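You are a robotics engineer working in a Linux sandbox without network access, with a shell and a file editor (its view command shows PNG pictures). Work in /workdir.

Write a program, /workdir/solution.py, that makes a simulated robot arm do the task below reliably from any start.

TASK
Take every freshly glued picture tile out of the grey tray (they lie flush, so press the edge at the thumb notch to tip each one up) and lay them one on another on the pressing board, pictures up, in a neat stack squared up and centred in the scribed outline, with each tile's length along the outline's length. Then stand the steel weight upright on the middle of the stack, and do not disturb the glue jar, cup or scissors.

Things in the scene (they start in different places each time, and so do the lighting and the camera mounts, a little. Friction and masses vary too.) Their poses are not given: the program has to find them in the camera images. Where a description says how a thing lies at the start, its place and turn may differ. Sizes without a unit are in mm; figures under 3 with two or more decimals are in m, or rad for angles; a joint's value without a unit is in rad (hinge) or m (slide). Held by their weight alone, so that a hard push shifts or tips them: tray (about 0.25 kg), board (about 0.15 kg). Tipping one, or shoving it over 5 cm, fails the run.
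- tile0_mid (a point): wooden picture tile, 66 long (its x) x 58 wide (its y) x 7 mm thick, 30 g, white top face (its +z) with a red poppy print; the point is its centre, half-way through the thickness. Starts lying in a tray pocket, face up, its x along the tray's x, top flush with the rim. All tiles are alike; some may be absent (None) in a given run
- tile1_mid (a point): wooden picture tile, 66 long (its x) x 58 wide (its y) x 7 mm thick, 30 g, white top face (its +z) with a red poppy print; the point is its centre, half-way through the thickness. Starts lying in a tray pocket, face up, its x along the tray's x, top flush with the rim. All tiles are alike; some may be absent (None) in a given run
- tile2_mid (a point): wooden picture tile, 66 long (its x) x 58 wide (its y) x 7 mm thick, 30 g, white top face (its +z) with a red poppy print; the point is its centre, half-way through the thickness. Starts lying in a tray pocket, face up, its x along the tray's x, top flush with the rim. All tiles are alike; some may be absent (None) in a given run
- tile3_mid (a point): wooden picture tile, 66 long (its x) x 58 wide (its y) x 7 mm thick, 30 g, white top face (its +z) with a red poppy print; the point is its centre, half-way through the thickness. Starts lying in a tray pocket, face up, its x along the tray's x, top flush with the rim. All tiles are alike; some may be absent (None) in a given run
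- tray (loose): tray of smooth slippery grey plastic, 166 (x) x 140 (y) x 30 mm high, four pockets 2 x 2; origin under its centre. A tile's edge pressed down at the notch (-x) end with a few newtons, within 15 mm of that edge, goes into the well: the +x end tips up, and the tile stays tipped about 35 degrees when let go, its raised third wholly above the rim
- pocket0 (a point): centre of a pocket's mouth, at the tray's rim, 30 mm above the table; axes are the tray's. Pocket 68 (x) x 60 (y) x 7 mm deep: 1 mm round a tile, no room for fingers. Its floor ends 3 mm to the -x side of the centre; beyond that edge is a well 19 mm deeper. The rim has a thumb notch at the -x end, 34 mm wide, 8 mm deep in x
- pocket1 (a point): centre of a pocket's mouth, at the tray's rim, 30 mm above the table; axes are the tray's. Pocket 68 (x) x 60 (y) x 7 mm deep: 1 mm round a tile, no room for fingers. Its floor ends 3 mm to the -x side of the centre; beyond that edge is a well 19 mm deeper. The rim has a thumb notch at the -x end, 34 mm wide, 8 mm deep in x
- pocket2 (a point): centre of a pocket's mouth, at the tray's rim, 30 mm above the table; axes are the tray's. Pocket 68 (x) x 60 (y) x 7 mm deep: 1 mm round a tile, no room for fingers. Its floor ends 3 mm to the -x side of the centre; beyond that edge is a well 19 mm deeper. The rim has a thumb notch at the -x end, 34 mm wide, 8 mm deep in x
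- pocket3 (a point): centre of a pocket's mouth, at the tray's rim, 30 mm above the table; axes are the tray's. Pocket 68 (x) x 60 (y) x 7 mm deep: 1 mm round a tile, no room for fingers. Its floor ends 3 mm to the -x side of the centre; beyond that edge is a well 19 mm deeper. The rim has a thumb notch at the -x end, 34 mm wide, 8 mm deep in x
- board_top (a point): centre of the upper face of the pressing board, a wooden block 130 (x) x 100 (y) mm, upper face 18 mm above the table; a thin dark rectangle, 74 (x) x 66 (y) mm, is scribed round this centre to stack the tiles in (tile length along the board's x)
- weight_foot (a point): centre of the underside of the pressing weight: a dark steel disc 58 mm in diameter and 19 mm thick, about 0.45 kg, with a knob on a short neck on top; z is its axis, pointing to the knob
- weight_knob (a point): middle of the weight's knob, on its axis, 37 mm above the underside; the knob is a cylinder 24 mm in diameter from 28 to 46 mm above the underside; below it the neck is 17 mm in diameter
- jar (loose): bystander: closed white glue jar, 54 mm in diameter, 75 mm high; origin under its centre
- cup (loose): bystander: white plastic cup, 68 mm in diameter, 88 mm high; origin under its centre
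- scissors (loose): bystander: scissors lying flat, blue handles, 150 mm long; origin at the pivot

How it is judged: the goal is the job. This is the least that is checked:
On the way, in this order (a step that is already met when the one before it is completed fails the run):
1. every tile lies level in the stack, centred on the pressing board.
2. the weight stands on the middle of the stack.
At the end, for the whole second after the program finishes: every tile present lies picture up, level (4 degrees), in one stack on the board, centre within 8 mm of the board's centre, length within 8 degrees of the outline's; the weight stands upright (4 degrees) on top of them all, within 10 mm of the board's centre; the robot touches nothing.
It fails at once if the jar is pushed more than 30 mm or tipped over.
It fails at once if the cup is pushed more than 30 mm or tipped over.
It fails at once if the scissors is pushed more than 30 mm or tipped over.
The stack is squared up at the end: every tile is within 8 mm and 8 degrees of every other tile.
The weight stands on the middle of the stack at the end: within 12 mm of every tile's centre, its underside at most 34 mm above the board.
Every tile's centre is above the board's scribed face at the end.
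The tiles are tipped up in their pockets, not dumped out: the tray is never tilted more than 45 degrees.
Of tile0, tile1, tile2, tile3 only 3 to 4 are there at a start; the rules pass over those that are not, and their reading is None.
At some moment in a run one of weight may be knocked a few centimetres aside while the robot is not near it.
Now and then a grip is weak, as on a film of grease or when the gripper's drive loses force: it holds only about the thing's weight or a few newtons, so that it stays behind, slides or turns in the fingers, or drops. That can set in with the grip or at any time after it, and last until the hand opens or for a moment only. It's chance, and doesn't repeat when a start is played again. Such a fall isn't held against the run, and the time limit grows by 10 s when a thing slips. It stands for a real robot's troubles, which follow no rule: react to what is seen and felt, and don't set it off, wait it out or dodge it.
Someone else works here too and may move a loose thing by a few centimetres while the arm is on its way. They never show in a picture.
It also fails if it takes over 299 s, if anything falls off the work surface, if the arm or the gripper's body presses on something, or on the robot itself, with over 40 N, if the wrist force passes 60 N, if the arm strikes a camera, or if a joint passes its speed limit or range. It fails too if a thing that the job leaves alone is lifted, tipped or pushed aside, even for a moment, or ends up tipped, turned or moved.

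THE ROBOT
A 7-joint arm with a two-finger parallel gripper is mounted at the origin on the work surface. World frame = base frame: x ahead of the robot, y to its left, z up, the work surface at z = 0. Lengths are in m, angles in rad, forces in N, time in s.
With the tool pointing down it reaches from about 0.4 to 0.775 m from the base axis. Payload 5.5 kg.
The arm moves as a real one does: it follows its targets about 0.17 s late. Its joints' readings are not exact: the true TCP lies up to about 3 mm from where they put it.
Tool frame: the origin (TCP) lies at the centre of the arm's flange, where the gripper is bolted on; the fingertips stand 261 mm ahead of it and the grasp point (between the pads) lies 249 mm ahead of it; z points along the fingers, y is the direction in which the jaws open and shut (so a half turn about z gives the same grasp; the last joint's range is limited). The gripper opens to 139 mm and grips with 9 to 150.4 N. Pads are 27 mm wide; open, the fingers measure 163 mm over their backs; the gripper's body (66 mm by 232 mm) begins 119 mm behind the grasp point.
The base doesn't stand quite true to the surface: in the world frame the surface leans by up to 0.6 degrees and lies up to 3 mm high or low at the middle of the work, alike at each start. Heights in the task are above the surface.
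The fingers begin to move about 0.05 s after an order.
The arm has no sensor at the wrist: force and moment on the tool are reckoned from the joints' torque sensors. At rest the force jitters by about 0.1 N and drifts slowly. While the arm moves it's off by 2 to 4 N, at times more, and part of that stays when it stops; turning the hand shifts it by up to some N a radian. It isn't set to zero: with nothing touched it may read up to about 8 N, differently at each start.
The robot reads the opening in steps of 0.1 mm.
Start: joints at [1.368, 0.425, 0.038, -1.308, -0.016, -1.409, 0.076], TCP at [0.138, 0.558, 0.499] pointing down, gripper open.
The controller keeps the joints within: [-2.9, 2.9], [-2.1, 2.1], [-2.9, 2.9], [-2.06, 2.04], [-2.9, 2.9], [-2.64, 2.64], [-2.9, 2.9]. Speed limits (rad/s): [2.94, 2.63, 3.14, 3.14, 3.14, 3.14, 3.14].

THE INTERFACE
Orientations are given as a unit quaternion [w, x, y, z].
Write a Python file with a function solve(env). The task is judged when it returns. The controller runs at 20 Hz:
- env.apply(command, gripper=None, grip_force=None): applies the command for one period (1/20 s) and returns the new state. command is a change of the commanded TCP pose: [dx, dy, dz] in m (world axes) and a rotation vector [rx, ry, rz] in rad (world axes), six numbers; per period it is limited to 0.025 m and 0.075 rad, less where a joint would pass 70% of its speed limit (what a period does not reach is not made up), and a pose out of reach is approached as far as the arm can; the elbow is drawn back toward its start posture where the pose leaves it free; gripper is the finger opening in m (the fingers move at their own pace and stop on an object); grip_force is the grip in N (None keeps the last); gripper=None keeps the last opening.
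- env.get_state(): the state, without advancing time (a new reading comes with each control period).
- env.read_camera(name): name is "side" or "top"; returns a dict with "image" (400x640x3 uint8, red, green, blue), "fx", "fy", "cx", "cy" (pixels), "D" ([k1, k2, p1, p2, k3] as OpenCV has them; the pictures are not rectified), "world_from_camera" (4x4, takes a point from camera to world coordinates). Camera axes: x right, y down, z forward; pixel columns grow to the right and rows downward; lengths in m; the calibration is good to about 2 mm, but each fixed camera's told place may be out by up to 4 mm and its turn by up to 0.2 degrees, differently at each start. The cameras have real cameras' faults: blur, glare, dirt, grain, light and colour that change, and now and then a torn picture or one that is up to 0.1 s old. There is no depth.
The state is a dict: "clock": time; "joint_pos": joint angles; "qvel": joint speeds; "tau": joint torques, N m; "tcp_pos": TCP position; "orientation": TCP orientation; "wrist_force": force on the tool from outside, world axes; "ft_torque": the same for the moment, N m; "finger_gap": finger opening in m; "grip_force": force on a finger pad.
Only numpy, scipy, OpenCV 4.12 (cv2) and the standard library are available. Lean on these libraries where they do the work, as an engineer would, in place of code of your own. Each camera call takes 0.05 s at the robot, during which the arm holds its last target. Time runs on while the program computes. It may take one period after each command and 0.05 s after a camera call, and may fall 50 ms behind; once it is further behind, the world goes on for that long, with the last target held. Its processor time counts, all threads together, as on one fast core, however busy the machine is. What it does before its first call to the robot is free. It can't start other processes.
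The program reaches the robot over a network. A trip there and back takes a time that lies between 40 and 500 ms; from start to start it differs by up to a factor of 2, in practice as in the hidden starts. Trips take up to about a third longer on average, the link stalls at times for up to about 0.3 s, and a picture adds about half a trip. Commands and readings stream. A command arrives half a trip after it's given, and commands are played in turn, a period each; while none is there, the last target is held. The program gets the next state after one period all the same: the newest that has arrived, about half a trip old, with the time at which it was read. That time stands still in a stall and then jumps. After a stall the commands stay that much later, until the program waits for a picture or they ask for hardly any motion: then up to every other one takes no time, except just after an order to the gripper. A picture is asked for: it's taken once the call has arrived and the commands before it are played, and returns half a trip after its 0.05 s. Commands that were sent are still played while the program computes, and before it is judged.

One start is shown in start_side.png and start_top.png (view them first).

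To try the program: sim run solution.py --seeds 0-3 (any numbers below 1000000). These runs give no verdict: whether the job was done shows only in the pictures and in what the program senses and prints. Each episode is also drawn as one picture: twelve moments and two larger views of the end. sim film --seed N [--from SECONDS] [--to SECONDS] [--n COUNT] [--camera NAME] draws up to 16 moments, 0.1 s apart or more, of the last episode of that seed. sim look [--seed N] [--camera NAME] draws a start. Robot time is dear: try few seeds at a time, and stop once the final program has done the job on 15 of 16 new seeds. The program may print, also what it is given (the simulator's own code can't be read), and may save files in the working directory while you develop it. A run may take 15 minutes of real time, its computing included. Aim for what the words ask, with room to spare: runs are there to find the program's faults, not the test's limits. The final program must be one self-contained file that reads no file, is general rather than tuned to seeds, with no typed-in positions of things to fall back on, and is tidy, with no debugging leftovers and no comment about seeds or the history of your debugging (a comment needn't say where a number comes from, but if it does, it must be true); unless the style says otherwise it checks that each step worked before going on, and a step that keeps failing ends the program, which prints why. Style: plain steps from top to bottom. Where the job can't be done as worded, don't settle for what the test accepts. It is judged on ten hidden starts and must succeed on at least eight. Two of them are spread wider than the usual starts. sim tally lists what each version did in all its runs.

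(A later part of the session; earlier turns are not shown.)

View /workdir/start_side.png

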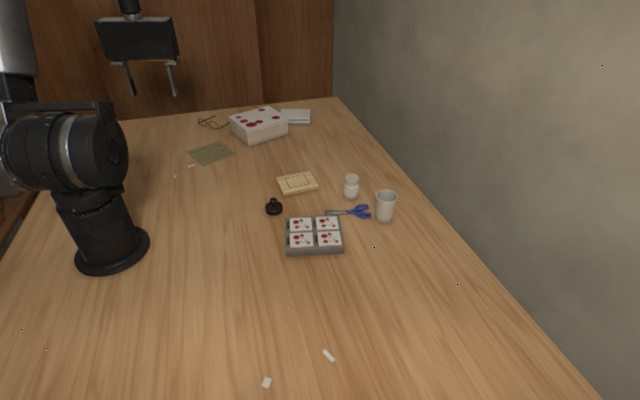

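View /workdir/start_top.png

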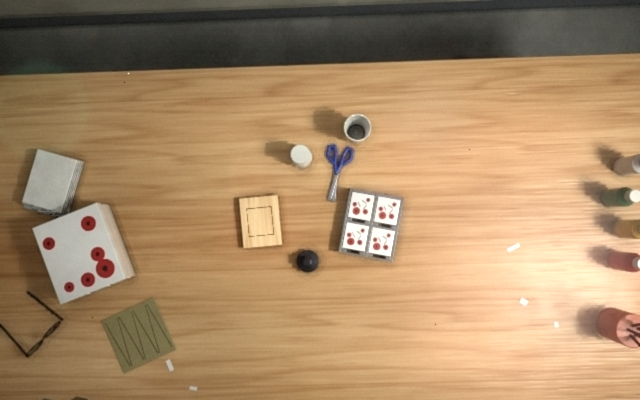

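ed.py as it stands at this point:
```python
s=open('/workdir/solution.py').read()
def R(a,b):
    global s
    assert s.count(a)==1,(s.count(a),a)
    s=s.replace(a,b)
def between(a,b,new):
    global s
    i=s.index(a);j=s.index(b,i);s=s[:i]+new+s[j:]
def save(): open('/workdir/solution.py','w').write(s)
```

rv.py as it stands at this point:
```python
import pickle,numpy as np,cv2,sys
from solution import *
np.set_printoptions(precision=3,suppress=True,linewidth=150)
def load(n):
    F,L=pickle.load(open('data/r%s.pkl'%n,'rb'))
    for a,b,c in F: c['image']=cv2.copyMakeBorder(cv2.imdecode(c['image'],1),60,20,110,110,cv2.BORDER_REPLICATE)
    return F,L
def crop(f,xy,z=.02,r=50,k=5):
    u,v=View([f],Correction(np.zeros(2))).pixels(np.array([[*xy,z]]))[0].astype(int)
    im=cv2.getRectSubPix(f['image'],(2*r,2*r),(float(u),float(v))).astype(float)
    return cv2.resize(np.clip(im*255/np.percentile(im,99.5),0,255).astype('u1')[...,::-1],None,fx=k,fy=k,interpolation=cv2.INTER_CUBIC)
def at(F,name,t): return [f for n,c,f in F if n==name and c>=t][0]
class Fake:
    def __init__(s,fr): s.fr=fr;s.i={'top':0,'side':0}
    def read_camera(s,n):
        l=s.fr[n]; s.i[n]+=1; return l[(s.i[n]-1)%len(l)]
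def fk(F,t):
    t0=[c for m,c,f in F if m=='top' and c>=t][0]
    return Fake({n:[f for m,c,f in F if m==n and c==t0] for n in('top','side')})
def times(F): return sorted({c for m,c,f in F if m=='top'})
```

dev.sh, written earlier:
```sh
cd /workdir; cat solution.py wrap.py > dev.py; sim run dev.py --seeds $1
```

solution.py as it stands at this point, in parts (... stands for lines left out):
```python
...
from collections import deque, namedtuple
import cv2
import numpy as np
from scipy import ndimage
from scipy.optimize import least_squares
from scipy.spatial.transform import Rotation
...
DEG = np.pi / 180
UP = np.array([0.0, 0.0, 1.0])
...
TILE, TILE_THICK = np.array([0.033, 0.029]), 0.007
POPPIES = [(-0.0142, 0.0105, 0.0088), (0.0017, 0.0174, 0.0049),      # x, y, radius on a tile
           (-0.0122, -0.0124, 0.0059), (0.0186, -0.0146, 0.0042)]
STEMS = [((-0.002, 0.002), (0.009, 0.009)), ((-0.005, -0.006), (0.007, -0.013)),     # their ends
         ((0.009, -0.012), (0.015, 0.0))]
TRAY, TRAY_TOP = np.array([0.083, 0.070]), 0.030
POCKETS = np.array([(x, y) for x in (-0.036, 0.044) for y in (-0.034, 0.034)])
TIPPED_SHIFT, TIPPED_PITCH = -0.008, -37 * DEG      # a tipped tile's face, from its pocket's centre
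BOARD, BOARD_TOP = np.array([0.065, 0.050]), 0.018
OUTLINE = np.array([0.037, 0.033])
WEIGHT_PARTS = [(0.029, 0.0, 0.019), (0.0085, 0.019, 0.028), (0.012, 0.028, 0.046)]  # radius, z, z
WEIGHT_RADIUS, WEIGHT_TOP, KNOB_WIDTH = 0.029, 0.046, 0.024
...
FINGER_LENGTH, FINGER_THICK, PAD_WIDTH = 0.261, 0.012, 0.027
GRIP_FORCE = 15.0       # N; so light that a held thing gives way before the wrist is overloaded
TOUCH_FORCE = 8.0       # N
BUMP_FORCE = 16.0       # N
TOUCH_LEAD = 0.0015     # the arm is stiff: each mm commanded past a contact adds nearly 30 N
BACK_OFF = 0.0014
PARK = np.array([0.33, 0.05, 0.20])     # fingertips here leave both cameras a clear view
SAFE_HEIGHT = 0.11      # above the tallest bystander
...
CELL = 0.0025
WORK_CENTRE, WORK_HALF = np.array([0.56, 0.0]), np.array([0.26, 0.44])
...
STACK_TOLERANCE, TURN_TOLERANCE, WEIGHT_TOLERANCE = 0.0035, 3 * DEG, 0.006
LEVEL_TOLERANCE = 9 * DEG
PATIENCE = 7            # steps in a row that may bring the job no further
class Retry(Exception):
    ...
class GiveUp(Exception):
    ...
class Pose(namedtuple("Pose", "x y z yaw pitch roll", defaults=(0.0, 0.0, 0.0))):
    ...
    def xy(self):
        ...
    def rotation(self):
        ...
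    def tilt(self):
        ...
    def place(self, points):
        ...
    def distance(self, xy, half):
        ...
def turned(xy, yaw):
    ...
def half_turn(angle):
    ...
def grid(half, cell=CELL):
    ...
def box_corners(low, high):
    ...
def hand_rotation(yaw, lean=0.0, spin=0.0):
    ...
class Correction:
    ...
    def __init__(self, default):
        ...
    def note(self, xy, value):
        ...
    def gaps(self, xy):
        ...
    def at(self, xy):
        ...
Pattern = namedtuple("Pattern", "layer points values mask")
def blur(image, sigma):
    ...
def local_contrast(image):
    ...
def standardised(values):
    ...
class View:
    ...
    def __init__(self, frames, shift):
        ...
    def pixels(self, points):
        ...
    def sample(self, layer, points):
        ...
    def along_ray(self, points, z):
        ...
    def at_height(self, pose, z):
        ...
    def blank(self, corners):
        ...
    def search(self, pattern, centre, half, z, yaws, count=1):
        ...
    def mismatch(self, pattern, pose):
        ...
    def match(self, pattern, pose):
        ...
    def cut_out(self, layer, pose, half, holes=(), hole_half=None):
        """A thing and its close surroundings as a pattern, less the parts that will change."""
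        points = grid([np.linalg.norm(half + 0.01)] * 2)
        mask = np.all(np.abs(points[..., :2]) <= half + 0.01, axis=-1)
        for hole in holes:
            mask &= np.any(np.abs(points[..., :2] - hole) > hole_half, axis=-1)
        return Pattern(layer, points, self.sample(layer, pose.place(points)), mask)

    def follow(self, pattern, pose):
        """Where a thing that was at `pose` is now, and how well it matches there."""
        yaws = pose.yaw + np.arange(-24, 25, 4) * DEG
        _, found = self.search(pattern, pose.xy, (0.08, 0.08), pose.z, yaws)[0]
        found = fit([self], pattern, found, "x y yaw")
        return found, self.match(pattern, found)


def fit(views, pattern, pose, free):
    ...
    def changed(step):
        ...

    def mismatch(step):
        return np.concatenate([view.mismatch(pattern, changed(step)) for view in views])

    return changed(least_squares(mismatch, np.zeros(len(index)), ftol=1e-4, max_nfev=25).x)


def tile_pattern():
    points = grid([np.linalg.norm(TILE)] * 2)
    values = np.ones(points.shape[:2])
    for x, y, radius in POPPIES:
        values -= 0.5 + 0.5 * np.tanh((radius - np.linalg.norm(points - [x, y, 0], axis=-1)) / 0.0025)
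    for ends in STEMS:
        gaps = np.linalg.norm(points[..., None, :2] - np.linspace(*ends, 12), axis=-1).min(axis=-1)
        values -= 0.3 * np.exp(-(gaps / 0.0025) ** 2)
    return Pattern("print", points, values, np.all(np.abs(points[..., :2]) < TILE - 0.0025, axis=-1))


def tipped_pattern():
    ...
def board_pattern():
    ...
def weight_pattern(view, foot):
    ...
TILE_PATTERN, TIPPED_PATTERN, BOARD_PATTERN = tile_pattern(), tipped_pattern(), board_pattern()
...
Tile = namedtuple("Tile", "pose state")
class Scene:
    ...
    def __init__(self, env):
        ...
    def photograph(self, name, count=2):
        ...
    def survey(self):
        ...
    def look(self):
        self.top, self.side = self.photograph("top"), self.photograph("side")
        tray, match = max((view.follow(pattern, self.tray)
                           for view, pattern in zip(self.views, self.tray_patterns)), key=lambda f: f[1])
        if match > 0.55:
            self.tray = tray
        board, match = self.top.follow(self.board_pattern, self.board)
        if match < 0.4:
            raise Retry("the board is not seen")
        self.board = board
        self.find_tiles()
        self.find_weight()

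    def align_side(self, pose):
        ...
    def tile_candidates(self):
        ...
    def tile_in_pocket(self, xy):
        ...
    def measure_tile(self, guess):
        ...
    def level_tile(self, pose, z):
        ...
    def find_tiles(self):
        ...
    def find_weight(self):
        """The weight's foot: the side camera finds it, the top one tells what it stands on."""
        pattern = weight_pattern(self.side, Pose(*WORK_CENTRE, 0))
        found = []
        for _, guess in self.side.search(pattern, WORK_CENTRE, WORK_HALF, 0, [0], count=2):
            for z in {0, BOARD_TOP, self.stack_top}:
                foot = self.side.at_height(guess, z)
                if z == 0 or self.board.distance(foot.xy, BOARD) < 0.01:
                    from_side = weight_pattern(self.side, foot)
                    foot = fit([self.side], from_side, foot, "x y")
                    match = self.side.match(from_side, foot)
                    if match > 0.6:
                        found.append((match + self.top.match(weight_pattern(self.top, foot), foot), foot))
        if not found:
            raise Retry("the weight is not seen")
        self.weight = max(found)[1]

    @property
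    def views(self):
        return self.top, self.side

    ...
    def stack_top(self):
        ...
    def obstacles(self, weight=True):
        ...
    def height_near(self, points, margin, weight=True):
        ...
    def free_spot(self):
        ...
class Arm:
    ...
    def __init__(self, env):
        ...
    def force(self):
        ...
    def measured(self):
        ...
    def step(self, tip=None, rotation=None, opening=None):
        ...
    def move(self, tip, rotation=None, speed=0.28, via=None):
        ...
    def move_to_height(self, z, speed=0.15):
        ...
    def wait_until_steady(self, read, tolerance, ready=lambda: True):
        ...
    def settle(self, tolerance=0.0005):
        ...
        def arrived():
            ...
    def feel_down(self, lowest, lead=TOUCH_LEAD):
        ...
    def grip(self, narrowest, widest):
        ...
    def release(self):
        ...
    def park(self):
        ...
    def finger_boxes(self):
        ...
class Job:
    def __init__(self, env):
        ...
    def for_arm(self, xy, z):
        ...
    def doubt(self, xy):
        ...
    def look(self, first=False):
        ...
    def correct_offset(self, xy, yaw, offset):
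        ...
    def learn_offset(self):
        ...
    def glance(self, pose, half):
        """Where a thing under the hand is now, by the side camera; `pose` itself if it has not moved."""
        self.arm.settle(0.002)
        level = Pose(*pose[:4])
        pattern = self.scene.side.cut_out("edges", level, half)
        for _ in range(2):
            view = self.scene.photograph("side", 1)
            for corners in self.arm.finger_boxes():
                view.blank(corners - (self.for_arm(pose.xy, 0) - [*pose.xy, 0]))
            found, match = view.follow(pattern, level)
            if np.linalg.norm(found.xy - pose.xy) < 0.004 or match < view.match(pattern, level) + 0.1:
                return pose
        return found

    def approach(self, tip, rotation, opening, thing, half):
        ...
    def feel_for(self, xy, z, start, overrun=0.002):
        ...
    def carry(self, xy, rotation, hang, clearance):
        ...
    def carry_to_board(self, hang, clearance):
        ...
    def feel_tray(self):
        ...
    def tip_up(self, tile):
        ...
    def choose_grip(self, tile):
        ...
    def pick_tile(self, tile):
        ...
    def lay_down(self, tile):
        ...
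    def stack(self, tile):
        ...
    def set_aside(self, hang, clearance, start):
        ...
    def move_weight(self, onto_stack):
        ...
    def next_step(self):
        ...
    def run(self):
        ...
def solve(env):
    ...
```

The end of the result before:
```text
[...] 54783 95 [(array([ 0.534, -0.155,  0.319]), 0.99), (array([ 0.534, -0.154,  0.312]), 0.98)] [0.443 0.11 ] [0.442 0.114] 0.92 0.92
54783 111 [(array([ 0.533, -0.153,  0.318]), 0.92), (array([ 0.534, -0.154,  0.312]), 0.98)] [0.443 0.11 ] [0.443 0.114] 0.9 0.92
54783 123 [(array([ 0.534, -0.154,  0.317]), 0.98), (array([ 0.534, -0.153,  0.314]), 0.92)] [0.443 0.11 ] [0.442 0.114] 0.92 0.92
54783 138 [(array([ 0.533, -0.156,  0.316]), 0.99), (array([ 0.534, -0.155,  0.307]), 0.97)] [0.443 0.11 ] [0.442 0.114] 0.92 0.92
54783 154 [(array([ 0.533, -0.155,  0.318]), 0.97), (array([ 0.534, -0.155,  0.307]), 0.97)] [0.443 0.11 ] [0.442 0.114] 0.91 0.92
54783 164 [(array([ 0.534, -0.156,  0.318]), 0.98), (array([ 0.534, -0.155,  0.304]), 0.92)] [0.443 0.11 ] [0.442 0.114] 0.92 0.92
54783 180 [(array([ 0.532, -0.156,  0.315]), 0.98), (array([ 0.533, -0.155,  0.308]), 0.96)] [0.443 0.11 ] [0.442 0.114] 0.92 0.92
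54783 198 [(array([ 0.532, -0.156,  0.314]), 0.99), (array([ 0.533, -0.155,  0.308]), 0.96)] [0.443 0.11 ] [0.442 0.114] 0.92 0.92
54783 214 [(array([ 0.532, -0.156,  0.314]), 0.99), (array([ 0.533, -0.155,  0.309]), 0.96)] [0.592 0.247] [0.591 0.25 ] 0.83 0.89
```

```bash
cd /workdir; python3 - <<'E'
import ed,re
from ed import *
between("    def follow(self","def tile_pattern",'''
def fit(patterns, pose, free):
    """Refine the named parts of a pose until each view in `patterns` matches its pattern best."""
    index = [Pose._fields.index(name) for name in free.split()]
    unit = np.array([0.001, 0.001, 0.001, 0.03, 0.03, 0.03])[index]

    def changed(step):
        values = np.array(pose)
        values[index] += step * unit
        return Pose(*values)

    def mismatch(step):
        return np.concatenate([view.mismatch(pattern, changed(step)) for view, pattern in patterns.items()])

    return changed(least_squares(mismatch, np.zeros(len(index)), ftol=1e-4, max_nfev=25).x)


def follow(patterns, pose):
    """Where a thing that was at `pose` is now, and how well it matches there."""
    yaws = pose.yaw + np.arange(-24, 25, 4) * DEG
    guesses = [view.search(pattern, pose.xy, (0.08, 0.08), pose.z, yaws)[0][1]
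               for view, pattern in patterns.items()]
    found = [fit(patterns, guess, "x y yaw") for guess in [pose] + guesses]
    matches = [np.mean([view.match(pattern, new) for view, pattern in patterns.items()]) for new in found]
    return found[np.argmax(matches)], max(matches)


''')
ed.s=re.sub(r'fit\(\[(self\.\w+)\], (\w+),',r'fit({\1: \2},',ed.s)
ed.s=re.sub(r'fit\(self\.views, (\w+),',r'fit(dict.fromkeys(self.views, \1),',ed.s)
between("        tray, match = max(","        if match > 0.55","        tray, match = follow(dict(zip(self.views, self.tray_patterns)), self.tray)\n")
R("self.top.follow(self.board_pattern, self.board)","follow({self.top: self.board_pattern}, self.board)")
R("view.follow(pattern, level)","follow({view: pattern}, level)")
between("                if z == 0 or self.board","    @property",'''                if z == 0 or self.board.distance(foot.xy, BOARD) < 0.01:
                    patterns = {view: weight_pattern(view, foot) for view in self.views}
                    foot = fit({self.side: patterns[self.side]}, foot, "x y")
                    top, side = (view.match(patterns[view], foot) for view in self.views)
                    if side > 0.6:
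                        found.append((top + side, foot, patterns))
        if not found:
            raise Retry("the weight is not seen")
        _, self.weight, patterns = max(found, key=lambda f: f[0])
        foot = fit(patterns, self.weight, "x y")
        if self.top.match(patterns[self.top], foot) > 0.72:     # else it is lost in its shadow
            self.weight = foot

''')
save()
E
python3 - <<'E'
from rv import *
for n in (58142,55963):
  F,L=load(n)
  sc=Scene(fk(F,0));sc.survey()
  for t in times(F)[1:]:
    sc.env=fk(F,t);sc.look();w=sc.weight
    print(n,round(t),np.array(sc.tray)[[0,1,3]],np.array(w[:3]),[t.state for t in sc.tiles])
E
rm data/r*; sed -i 's/-12:/-14:/' wrap.py; sh dev.sh 116,136,150,125 | grep -v 'None (low'
```

```text
58142 15 [ 0.625 -0.13   0.693] [0.588 0.045 0.   ] ['pocket', 'pocket', 'pocket']
58142 25 [ 0.624 -0.129  0.689] [0.588 0.045 0.   ] ['pocket', 'askew', 'pocket']
58142 39 [ 0.621 -0.127  0.674] [0.588 0.045 0.   ] ['pocket', 'pocket', 'flat']
58142 62 [ 0.622 -0.127  0.667] [ 0.593 -0.023  0.   ] ['pocket', 'pocket', 'stacked']
58142 73 [ 0.622 -0.126  0.67 ] [ 0.593 -0.023  0.   ] ['askew', 'pocket', 'stacked']
58142 87 [ 0.621 -0.128  0.668] [ 0.593 -0.023  0.   ] ['pocket', 'flat', 'stacked']
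58142 97 [ 0.621 -0.128  0.668] [ 0.593 -0.023  0.   ] ['pocket', 'flat', 'stacked']
58142 108 [ 0.621 -0.127  0.668] [ 0.593 -0.023  0.   ] ['pocket', 'flat', 'stacked']
58142 125 [ 0.621 -0.127  0.668] [ 0.593 -0.023  0.   ] ['pocket', 'flat']
58142 142 [ 0.621 -0.128  0.668] [ 0.593 -0.023  0.   ] ['pocket', 'stacked']
58142 153 [ 0.621 -0.127  0.672] [ 0.593 -0.023  0.   ] ['askew', 'stacked']
58142 168 [ 0.621 -0.128  0.663] [ 0.593 -0.023  0.   ] ['flat', 'stacked']
58142 186 [ 0.621 -0.128  0.663] [ 0.593 -0.023  0.   ] ['stacked']
55963 17 [0.511 0.162 0.063] [ 0.485 -0.078  0.   ] ['pocket', 'pocket', 'pocket', 'pocket']
55963 29 [0.511 0.163 0.063] [ 0.485 -0.078  0.   ] ['pocket', 'askew', 'pocket', 'pocket']
55963 45 [0.509 0.162 0.088] [ 0.486 -0.075  0.   ] ['pocket', 'pocket', 'pocket', 'flat']
55963 68 [0.51  0.161 0.073] [ 0.485 -0.08   0.   ] ['pocket', 'pocket', 'pocket', 'stacked']
55963 79 [0.51  0.163 0.071] [ 0.485 -0.08   0.   ] ['askew', 'pocket', 'pocket', 'stacked']
55963 95 [0.51  0.164 0.071] [ 0.486 -0.078  0.   ] ['pocket', 'pocket', 'flat', 'stacked']
55963 115 [0.51  0.163 0.067] [ 0.485 -0.08   0.   ] ['pocket', 'pocket', 'stacked']
55963 127 [0.51  0.164 0.064] [ 0.485 -0.08   0.   ] ['pocket', 'askew', 'stacked']
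55963 144 [0.509 0.163 0.079] [ 0.486 -0.079  0.   ] ['pocket', 'flat', 'stacked']
55963 164 [0.509 0.163 0.083] [ 0.485 -0.08   0.   ] ['pocket', 'stacked']
55963 177 [0.51  0.163 0.076] [ 0.486 -0.077  0.   ] ['askew', 'stacked']
55963 193 [0.51  0.163 0.073] [ 0.485 -0.079  0.   ] ['flat', 'stacked']
55963 213 [0.507 0.165 0.047] [ 0.485 -0.079  0.   ] ['stacked']
55963 230 [0.506 0.166 0.068] [ 0.643 -0.146  0.046] []
seed 116: ran (172.86 s, 13.67 s of it while the program computed)
  peaks (forces smoothed over 0.04 s; joint_speed as a share of its limit): {'wrist_N': 32.25, 'joint_speed': 0.47}; upsets: ['weight knocked at 50.9 s']
  printed:
       # p p p [] n0/3 T(625 -130 40 1.00 1.00) B(611.6 247.1 -18.7 1.00) W(588 45 0) off [0.0, 0.0] [0.0, 0.0]
      1.9 s: tip up a tile
          feel 39.0->28.3 (low 19.0) 4.8s [11, 16, 19, 19, 18, 3, 0, -1, -2, -1, -1, -1, -1, -2]
          feel 47.4->35.1 (low 30.9) 4.2s [14, 15, 17, 10, 3, 0, 0, 0, 0, 0, -1, 0, -1, -1]
       # p a(570 -132 29 y40 p-37 r0) p [] n0/3 T(625 -129 40 0.99 0.90) B(611.6 247.0 -18.7 1.00) W(588 45 0) off [0.0, 0.0] [0.0, 0.0]
     23.7 s: lay a tile level
       # p p f(420 70 7 y-18 p0 r0) [] n0/3 T(622 -128 39 0.98 0.97) B(611.6 247.0 -18.7 1.00) W(588 45 0) off [0.7, -1.1] [2.2, -3.0]
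     37.3 s: stack a tile
          feel 11.7->-2.5 (low -10.1) 6.2s [32, 31, 21, 5, 0, 0, -1, -1, -1, -2, -1, -1, -1, -1]
          feel 29.7->15.2 (low 3.9) 6.7s [5, 5, 5, 3, 0, -1, -1, -1, -2, -2, -2, -1, -1, -1]
       # p p s(613 244 25 y-18 p0 r0) [([2.0, -2.4], 0.3)] n1/3 T(623 -127 38 0.86 0.51) B(611.5 247.1 -18.7 0.99) W(594 -23 0) off [1.4, 1.1] [2.2, -3.0]
     61.6 s: tip up a tile
          feel 47.4->35.6 (low 30.9) 4.4s [17, 17, 9, 4, 1, 0, -1, -1, -1, -1, -1, -1, -1, -1]
       # a(609 -181 29 y38 p-37 r0) p s(613 244 25 y-18 p0 r0) [([1.9, -2.4], 0.3)] n1/3 T(623 -127 38 0.90 0.48) B(611.6 247.0 -18.7 1.00) W(593 -23 0) off [1.4, 1.1] [2.2, -3.0]
     73.3 s: lay a tile level
       # p f(449 90 7 y-19 p0 r0) s(613 244 25 y-18 p0 r0) [([1.9, -2.3], 0.3)] n1/3 T(621 -127 38 0.87 0.51) B(611.6 247.0 -18.7 0.99) W(593 -23 0) off [1.4, 1.1] [2.7, -3.6]
     87.5 s: stack a tile
          feel 30.4->22.4 (low 14.0) 4.5s [5, 4, 4, 4, 4, 2, -1, -1, -1, -1, -2, -1, -1, -1]
       # p s(613 246 32 y-19 p0 r0) [([1.5, -0.1], -0.1)] n2/3 T(621 -127 38 0.90 0.51) B(611.6 247.0 -18.7 0.98) W(593 -23 0) off [1.4, 1.1] [2.7, -3.6]
    105.8 s: tip up a tile
          feel 47.4->34.5 (low 30.9) 5.4s [5, 5, 5, 4, 4, 3, 2, 1, -1, 0, 0, 0, -1, -1]
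       # a(670 -131 29 y38 p-37 r0) s(613 246 32 y-19 p0 r0) [([1.5, -0.1], -0.1)] n2/3 T(621 -127 38 0.90 0.45) B(611.6 247.0 -18.7 0.98) W(593 -23 0) off [1.4, 1.1] [2.7, -3.6]
    118.7 s: lay a tile level
       # f(439 71 7 y-18 p0 r0) s(613 246 32 y-19 p0 r0) [([1.6, -0.1], -0.2)] n2/3 T(620 -128 38 0.89 0.53) B(611.6 247.0 -18.7 0.99) W(593 -23 0) off [1.4, 1.1] [2.1, -2.8]
    133.8 s: stack a tile
          feel 37.7->29.0 (low 21.3) 5.2s [5, 4, 5, 4, 4, 1, -1, -1, -1, -1, -1, -1, -1, -1]
       # s(613 246 39 y-19 p0 r0) [([1.7, 0.0], -0.0)] n3/3 T(620 -128 38 0.89 0.52) B(611.6 246.9 -18.8 0.95) W(593 -23 0) off [1.4, 1.2] [2.1, -2.8]
    152.9 s: stand the weight on the stack
          feel 74.2->68.7 (low 57.8) 3.6s [0, -3, -4, -5, -6, -6, -6, -7, -5, -5, -6, -7, -6, -6]
       #  [] n3/3 T(619 -128 38 0.97 0.94) B(611.5 246.8 -18.8 0.97) W(608 251 39) off [1.4, 1.2] [2.1, -2.8]
    Done: 3 tiles are stacked under the weight.
    /workdir/data/r58142.pkl
seed 136: ran (165.67 s, 13.38 s of it while the program computed)
  peaks (forces smoothed over 0.04 s; joint_speed as a share of its limit): {'wrist_N': 20.16, 'joint_speed': 0.43}; upsets: ['weight knocked at 22.2 s', 'board was moved 29 mm at 32.4 s']
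  printed:
       # p p p [] n0/3 T(586 73 7 1.00 1.00) B(644.4 -179.3 -13.1 1.00) W(423 129 0) off [0.0, 0.0] [0.0, 0.0]
      1.9 s: tip up a tile
          feel 39.0->26.8 (low 19.0) 4.8s [0, 6, 12, 13, 16, 19, 9, -1, -1, -1, -2, -1, -1, -1]
          feel 46.0->36.1 (low 29.5) 3.3s [16, 19, 17, 11, 6, 3, 1, 1, 1, 1, 1, 0, 0, 0]
       # p a(540 101 29 y7 p-37 r0) p [] n0/3 T(587 73 7 0.98 0.96) B(644.4 -179.3 -13.1 1.00) W(443 66 0) off [0.0, 0.0] [0.0, 0.0]
     22.6 s: lay a tile level
       # p p f(470 -106 7 y-12 p0 r0) [] n0/3 T(585 74 7 0.98 0.98) B(651.6 -207.8 -13.1 0.97) W(443 66 0) off [-0.9, -3.1] [-1.0, -2.4]
     36.4 s: stack a tile
          feel 8.9->-1.2 (low -10.2) 4.6s [19, 14, 5, 0, 0, 0, -1, -1, 0, 0, 1, 0, 0, 0]
          feel 29.1->18.7 (low 5.1) 5.2s [5, 5, 4, 4, 4, 0, -1, 0, -1, 0, -1, -1, -2, -1]
       # p p s(652 -208 25 y-13 p0 r0) [([0.3, -0.1], 0.4)] n1/3 T(585 74 7 0.98 0.98) B(651.6 -207.8 -13.1 0.97) W(443 66 0) off [-0.9, -3.0] [-1.0, -2.4]
     57.0 s: tip up a tile
          feel 46.4->36.0 (low 29.9) 4.2s [7, 6, 6, 6, 5, 5, 1, 0, 0, 0, 0, 0, 0, 0]
       # a(547 36 29 y7 p-37 r0) p s(652 -208 25 y-13 p0 r0) [([0.3, -0.1], 0.4)] n1/3 T(585 74 7 0.97 0.92) B(651.6 -207.8 -13.1 0.97) W(443 66 0) off [-0.9, -3.0] [-1.0, -2.4]
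     68.5 s: lay a tile level
       # p f(470 -110 7 y-13 p0 r0) s(652 -208 25 y-13 p0 r0) [([0.4, -0.6], 0.4)] n1/3 T(584 74 7 0.96 0.95) B(651.6 -207.4 -13.2 0.93) W(443 66 0) off [-0.9, -3.0] [-1.0, -2.5]
     81.7 s: stack a tile
          feel 33.9->25.1 (low 17.5) 5.2s [6, 6, 6, 6, 4, 0, 1, 1, 1, 0, 0, 0, -1, 0]
       # p s(652 -207 32 y-13 p0 r0) [([-0.1, 0.2], 0.0)] n2/3 T(584 74 7 0.98 0.95) B(651.6 -207.7 -13.1 0.97) W(443 66 0) off [-0.8, -3.0] [-1.0, -2.5]
    100.6 s: tip up a tile
          feel 46.1->35.6 (low 29.6) 4.4s [7, 6, 6, 5, 5, 4, 3, 1, 0, 0, 0, -1, -1, -1]
       # a(625 45 29 y7 p-37 r0) s(652 -207 32 y-13 p0 r0) [([-0.1, 0.2], -0.1)] n2/3 T(584 74 7 0.97 0.88) B(651.6 -207.6 -13.1 0.96) W(443 66 0) off [-0.8, -3.0] [-1.0, -2.5]
    112.3 s: lay a tile level
       # f(470 -110 7 y-14 p0 r0) s(652 -207 32 y-13 p0 r0) [([-0.1, 0.2], -0.0)] n2/3 T(584 74 7 0.97 0.94) B(651.6 -207.7 -13.1 0.97) W(443 66 0) off [-0.8, -3.0] [-0.9, -2.6]
    126.0 s: stack a tile
          feel 40.3->32.1 (low 23.9) 4.9s [5, 5, 5, 4, 4, 0, -1, -1, 0, -1, -1, -1, -1, -1]
       # s(652 -208 39 y-13 p0 r0) [([-0.0, -0.0], 0.2)] n3/3 T(584 74 7 0.97 0.94) B(651.7 -207.6 -13.1 0.94) W(443 66 0) off [-0.9, -3.1] [-0.9, -2.6]
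    144.9 s: stand the weight on the stack
          feel 67.3->62.6 (low 50.9) 3.5s [8, 4, 3, 1, -3, -5, -5, -5, -4, -5, -5, -5, -5, -5]
       #  [] n3/3 T(584 74 7 0.97 0.94) B(651.7 -207.6 -13.0 0.93) W(653 -206 39) off [-0.9, -3.1] [-0.9, -2.6]
    Done: 3 tiles are stacked under the weight.
    /workdir/data/r58354.pkl
seed 150: ran (213.57 s, 15.59 s of it while the program computed)
  peaks (forces smoothed over 0.04 s; joint_speed as a share of its limit): {'wrist_N': 30.95, 'joint_speed': 0.42}
  printed:
       # p p p p [] n0/4 T(447 220 -2 1.00 1.00) B(681.5 -146.6 -18.1 1.00) W(505 74 0) off [0.0, 0.0] [0.0, 0.0]
      1.9 s: tip up a tile
          feel 39.0->26.0 (low 19.0) 5.4s [17, 21, 28, 20, 2, -2, -2, -2, -3, -3, -3, -3, -3, -4]
          feel 45.1->32.5 (low 28.6) 3.9s [20, 19, 14, 8, 4, 1, 0, -1, -2, -3, -4, -4, -4, -4]
       # a(404 187 29 y-2 p-37 r0) p p p [] n0/4 T(447 219 -2 0.99 0.99) B(681.4 -146.6 -18.1 1.00) W(504 74 0) off [0.0, 0.0] [0.0, 0.0]
     23.7 s: lay a tile level
       # p p p f(418 -83 7 y-19 p0 r0) [] n0/4 T(446 217 -1 0.97 0.98) B(681.4 -146.6 -18.1 1.00) W(504 74 0) off [1.0, 2.9] [1.0, 2.3]
     37.2 s: stack a tile
          feel 9.7->-1.3 (low -12.7) 4.8s [27, 28, 22, 5, -3, -4, -4, -3, -4, -3, -4, -4, -4, -4]
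          feel 30.0->18.1 (low 3.8) 5.8s [3, 2, 2, 1, -2, -3, -3, -3, -3, -3, -4, -4, -4, -4]
       # p p p s(681 -148 25 y-18 p0 r0) [([0.3, -1.0], -0.2)] n1/4 T(446 217 -1 0.98 0.98) B(681.4 -146.6 -18.1 1.00) W(505 74 0) off [1.3, 3.8] [1.0, 2.3]
     58.8 s: tip up a tile
          feel 45.3->33.4 (low 28.8) 3.5s [3, 6, 10, 14, 18, 17, 11, 6, 2, 0, -2, -3, -3, -4]
       # a(404 251 29 y-1 p-37 r0) p p s(681 -148 25 y-18 p0 r0) [([0.2, -0.8], -0.2)] n1/4 T(446 217 -1 0.97 0.94) B(681.4 -146.7 -18.1 1.00) W(504 74 0) off [1.3, 3.8] [1.0, 2.3]
     69.8 s: lay a tile level
       # p p f(417 -78 7 y-19 p0 r0) s(681 -148 25 y-18 p0 r0) [([0.3, -0.9], -0.2)] n1/4 T(445 215 -1 0.96 0.94) B(681.4 -146.6 -18.1 1.00) W(504 74 0) off [1.3, 3.8] [1.1, 4.3]
     83.9 s: stack a tile
          feel 33.3->24.7 (low 16.9) 5.3s [3, 3, 2, 2, 1, -2, -4, -5, -5, -5, -5, -5, -4, -4]
       # p p s(682 -147 32 y-18 p0 r0) [([0.2, -0.0], -0.3)] n2/4 T(445 216 -1 0.96 0.94) B(681.5 -146.5 -18.1 0.99) W(505 74 0) off [1.3, 3.7] [1.1, 4.3]
    103.0 s: tip up a tile
          feel 45.2->33.1 (low 28.7) 3.6s [2, 5, 9, 12, 15, 15, 9, 5, 2, 0, -1, -2, -2, -3]
       # a(481 182 29 y-1 p-37 r0) p s(682 -147 32 y-18 p0 r0) [([0.2, -0.0], -0.2)] n2/4 T(445 215 -1 0.96 0.93) B(681.5 -146.5 -18.1 1.00) W(505 74 0) off [1.3, 3.7] [1.1, 4.3]
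    114.0 s: lay a tile level
       # p f(418 -79 7 y-18 p0 r0) s(682 -147 32 y-18 p0 r0) [([0.3, -0.0], -0.2)] n2/4 T(443 217 -1 0.96 0.92) B(681.4 -146.5 -18.1 0.99) W(504 74 0) off [1.3, 3.7] [1.0, 2.5]
    128.0 s: stack a tile
          feel 39.9->31.5 (low 23.5) 4.8s [3, 3, 3, 2, 2, -2, -3, -4, -3, -4, -4, -5, -4, -5]
       # p s(682 -147 39 y-18 p0 r0) [([0.1, 0.1], -0.1)] n3/4 T(444 217 -1 0.95 0.92) B(681.4 -146.6 -18.1 0.97) W(504 74 0) off [1.3, 3.8] [1.0, 2.5]
    147.1 s: tip up a tile
          feel 45.2->33.1 (low 28.7) 3.6s [4, 8, 11, 14, 17, 16, 11, 6, 2, 0, -1, -2, -3, -4]
       # a(480 250 29 y-1 p-37 r0) s(682 -147 39 y-18 p0 r0) [([0.0, 0.1], -0.2)] n3/4 T(444 217 -1 0.95 0.88) B(681.5 -146.7 -18.0 0.97) W(505 74 0) off [1.3, 3.8] [1.0, 2.5]
    158.4 s: lay a tile level
       # f(418 -79 7 y-19 p0 r0) s(681 -147 39 y-18 p0 r0) [([0.0, 0.1], -0.2)] n3/4 T(442 216 -1 0.96 0.88) B(681.4 -146.7 -18.0 0.97) W(505 74 0) off [1.3, 3.8] [1.1, 3.9]
    172.5 s: stack a tile
          feel 46.7->38.6 (low 30.3) 5.5s [2, 1, 1, -1, -4, -4, -5, -5, -5, -4, -4, -4, -4, -4]
       # s(682 -147 46 y-18 p0 r0) [([0.1, 0.1], 0.1)] n4/4 T(442 215 -1 0.95 0.88) B(681.4 -146.7 -18.0 0.97) W(504 74 0) off [1.3, 3.8] [1.1, 3.9]
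    191.8 s: stand the weight on the stack
          feel 73.8->68.9 (low 57.4) 3.5s [1, 1, 0, 0, -5, -8, -9, -8, -8, -8, -8, -8, -7, -8]
       #  [] n4/4 T(442 215 -1 0.95 0.88) B(681.4 -146.8 -18.0 0.97) W(685 -143 46) off [1.3, 3.8] [1.1, 3.9]
    Done: 4 tiles are stacked under the weight.
    /workdir/data/r56588.pkl
seed 125: ran (230.32 s, 16.02 s of it while the program computed)
  peaks (forces smoothed over 0.04 s; joint_speed as a share of its limit): {'wrist_N': 30.91, 'joint_speed': 0.38}; upsets: ['board was moved 32 mm at 51.6 s']
  printed:
       # p p p p [] n0/4 T(461 313 25 1.00 1.00) B(605.2 -303.2 17.2 1.00) W(442 113 0) off [0.0, 0.0] [0.0, 0.0]
      1.9 s: tip up a tile
          feel 39.0->25.1 (low 19.0) 6.1s [26, 16, 5, 3, 2, 0, 0, 0, 0, 1, 1, 1, 1, 1]
          feel 44.3->30.3 (low 27.8) 4.1s [11, 14, 16, 20, 21, 17, 11, 7, 5, 3, 2, 1, 1, 0]
       # p a(408 325 29 y25 p-37 r0) p p [] n0/4 T(460 313 25 1.00 0.94) B(605.2 -303.2 17.2 1.00) W(442 113 0) off [0.0, 0.0] [0.0, 0.0]
     25.6 s: lay a tile level
       # p p p f(419 -50 7 y17 p0 r0) [] n0/4 T(460 312 25 1.00 0.98) B(605.2 -303.2 17.2 1.00) W(443 113 0) off [-0.1, 0.2] [-0.1, 0.3]
     39.9 s: stack a tile
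          feel 9.9->-1.5 (low -14.6) 5.1s [32, 30, 16, 5, 2, 0, 1, 1, 1, 1, 1, 0, 0, 0]
          glance moved [25.6, 14.0]
          feel 30.7->19.3 (low 2.8) 6.4s [6, 6, 6, 6, 5, 1, 0, 0, 0, 0, 0, -1, -1, -1]
       # p p p s(631 -289 25 y16 p0 r0) [([-1.8, -2.4], -1.1)] n1/4 T(460 312 25 1.00 0.98) B(632.4 -286.5 17.4 0.98) W(443 113 0) off [-0.1, 0.4] [-0.1, 0.3]
     63.5 s: tip up a tile
          feel 44.5->30.1 (low 28.0) 4.4s [15, 18, 21, 23, 18, 13, 8, 6, 4, 3, 2, 1, 1, 1]
       # a(436 263 29 y25 p-37 r0) p p s(631 -289 25 y16 p0 r0) [([-1.8, -2.4], -1.1)] n1/4 T(460 312 25 0.99 0.93) B(632.5 -286.4 17.4 0.98) W(443 113 0) off [-0.1, 0.4] [-0.1, 0.3]
     76.8 s: lay a tile level
       # p p f(420 -50 7 y18 p0 r0) s(631 -289 25 y16 p0 r0) [([-1.8, -2.4], -1.1)] n1/4 T(459 312 25 0.99 0.95) B(632.4 -286.4 17.4 0.98) W(443 113 0) off [-0.1, 0.4] [-0.0, 0.1]
     91.7 s: stack a tile
          feel 34.5->25.6 (low 18.0) 5.3s [6, 6, 6, 5, 5, 0, 0, -1, -1, -1, -1, -1, -1, 0]
       # p p s(633 -286 32 y17 p0 r0) [([0.6, -0.1], 0.1)] n2/4 T(459 312 25 0.99 0.95) B(632.4 -286.3 17.4 0.98) W(443 113 0) off [-0.1, 0.3] [-0.0, 0.1]
    111.9 s: tip up a tile
          feel 44.3->29.2 (low 27.8) 4.3s [9, 12, 14, 15, 15, 11, 6, 3, 2, 1, 0, -1, -1, -1]
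       # p a(478 358 29 y25 p-37 r0) s(633 -286 32 y17 p0 r0) [([0.6, -0.1], 0.1)] n2/4 T(459 312 25 0.99 0.90) B(632.4 -286.3 17.4 0.98) W(443 113 0) off [-0.1, 0.3] [-0.0, 0.1]
    125.2 s: lay a tile level
       # p f(420 -50 7 y18 p0 r0) s(633 -286 32 y17 p0 r0) [([0.6, -0.1], 0.1)] n2/4 T(458 311 25 0.99 0.93) B(632.4 -286.3 17.4 0.98) W(443 113 0) off [-0.1, 0.3] [-0.3, 0.7]
    140.2 s: stack a tile
          feel 40.8->32.6 (low 24.4) 4.8s [7, 6, 6, 5, 1, 1, 1, 1, 1, 0, 0, 0, 0, 0]
       # p s(633 -286 39 y17 p0 r0) [([0.4, -0.3], -0.1)] n3/4 T(458 311 25 0.99 0.92) B(632.3 -286.1 17.4 0.97) W(443 113 0) off [-0.1, 0.4] [-0.3, 0.7]
    160.0 s: tip up a tile
          feel 44.3->29.6 (low 27.8) 4.4s [15, 17, 17, 15, 9, 5, 3, 1, 1, 0, 0, 0, -1, -1]
       # a(506 296 29 y25 p-37 r0) s(633 -286 39 y17 p0 r0) [([0.4, -0.3], -0.1)] n3/4 T(458 311 25 0.98 0.88) B(632.3 -286.1 17.4 0.97) W(443 113 0) off [-0.1, 0.4] [-0.3, 0.7]
    173.6 s: lay a tile level
       # f(420 -50 7 y18 p0 r0) s(633 -286 39 y17 p0 r0) [([0.4, -0.3], -0.1)] n3/4 T(457 311 25 0.99 0.89) B(632.3 -286.1 17.4 0.97) W(443 113 0) off [-0.1, 0.4] [-0.2, 0.4]
    189.2 s: stack a tile
          feel 47.8->39.6 (low 31.4) 4.4s [20, 20, 11, 4, 3, 1, 0, 0, 0, 0, 0, 0, 0, -1]
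       # s(633 -286 46 y17 p0 r0) [([0.6, 0.1], -0.1)] n4/4 T(457 311 25 0.99 0.89) B(632.4 -286.3 17.4 0.93) W(443 113 0) off [-0.1, 0.5] [-0.2, 0.4]
    208.5 s: stand the weight on the stack
          feel 74.8->70.1 (low 58.4) 3.4s [14, 16, 16, 17, 10, -2, -3, -3, -4, -4, -5, -5, -5, -5]
       #  [] n4/4 T(457 311 25 0.99 0.89) B(632.4 -286.3 17.3 0.90) W(632 -284 46) off [-0.1, 0.5] [-0.2, 0.4]
    Done: 4 tiles are stacked under the weight.
    /workdir/data/r55454.pkl
seed 116 drawn, picture: /workdir/pics/film_19_116.png
seed 125 drawn, picture: /workdir/pics/film_19_125.png
seed 136 drawn, picture: /workdir/pics/film_19_136.png
seed 150 drawn, picture: /workdir/pics/film_19_150.png
4 run
```

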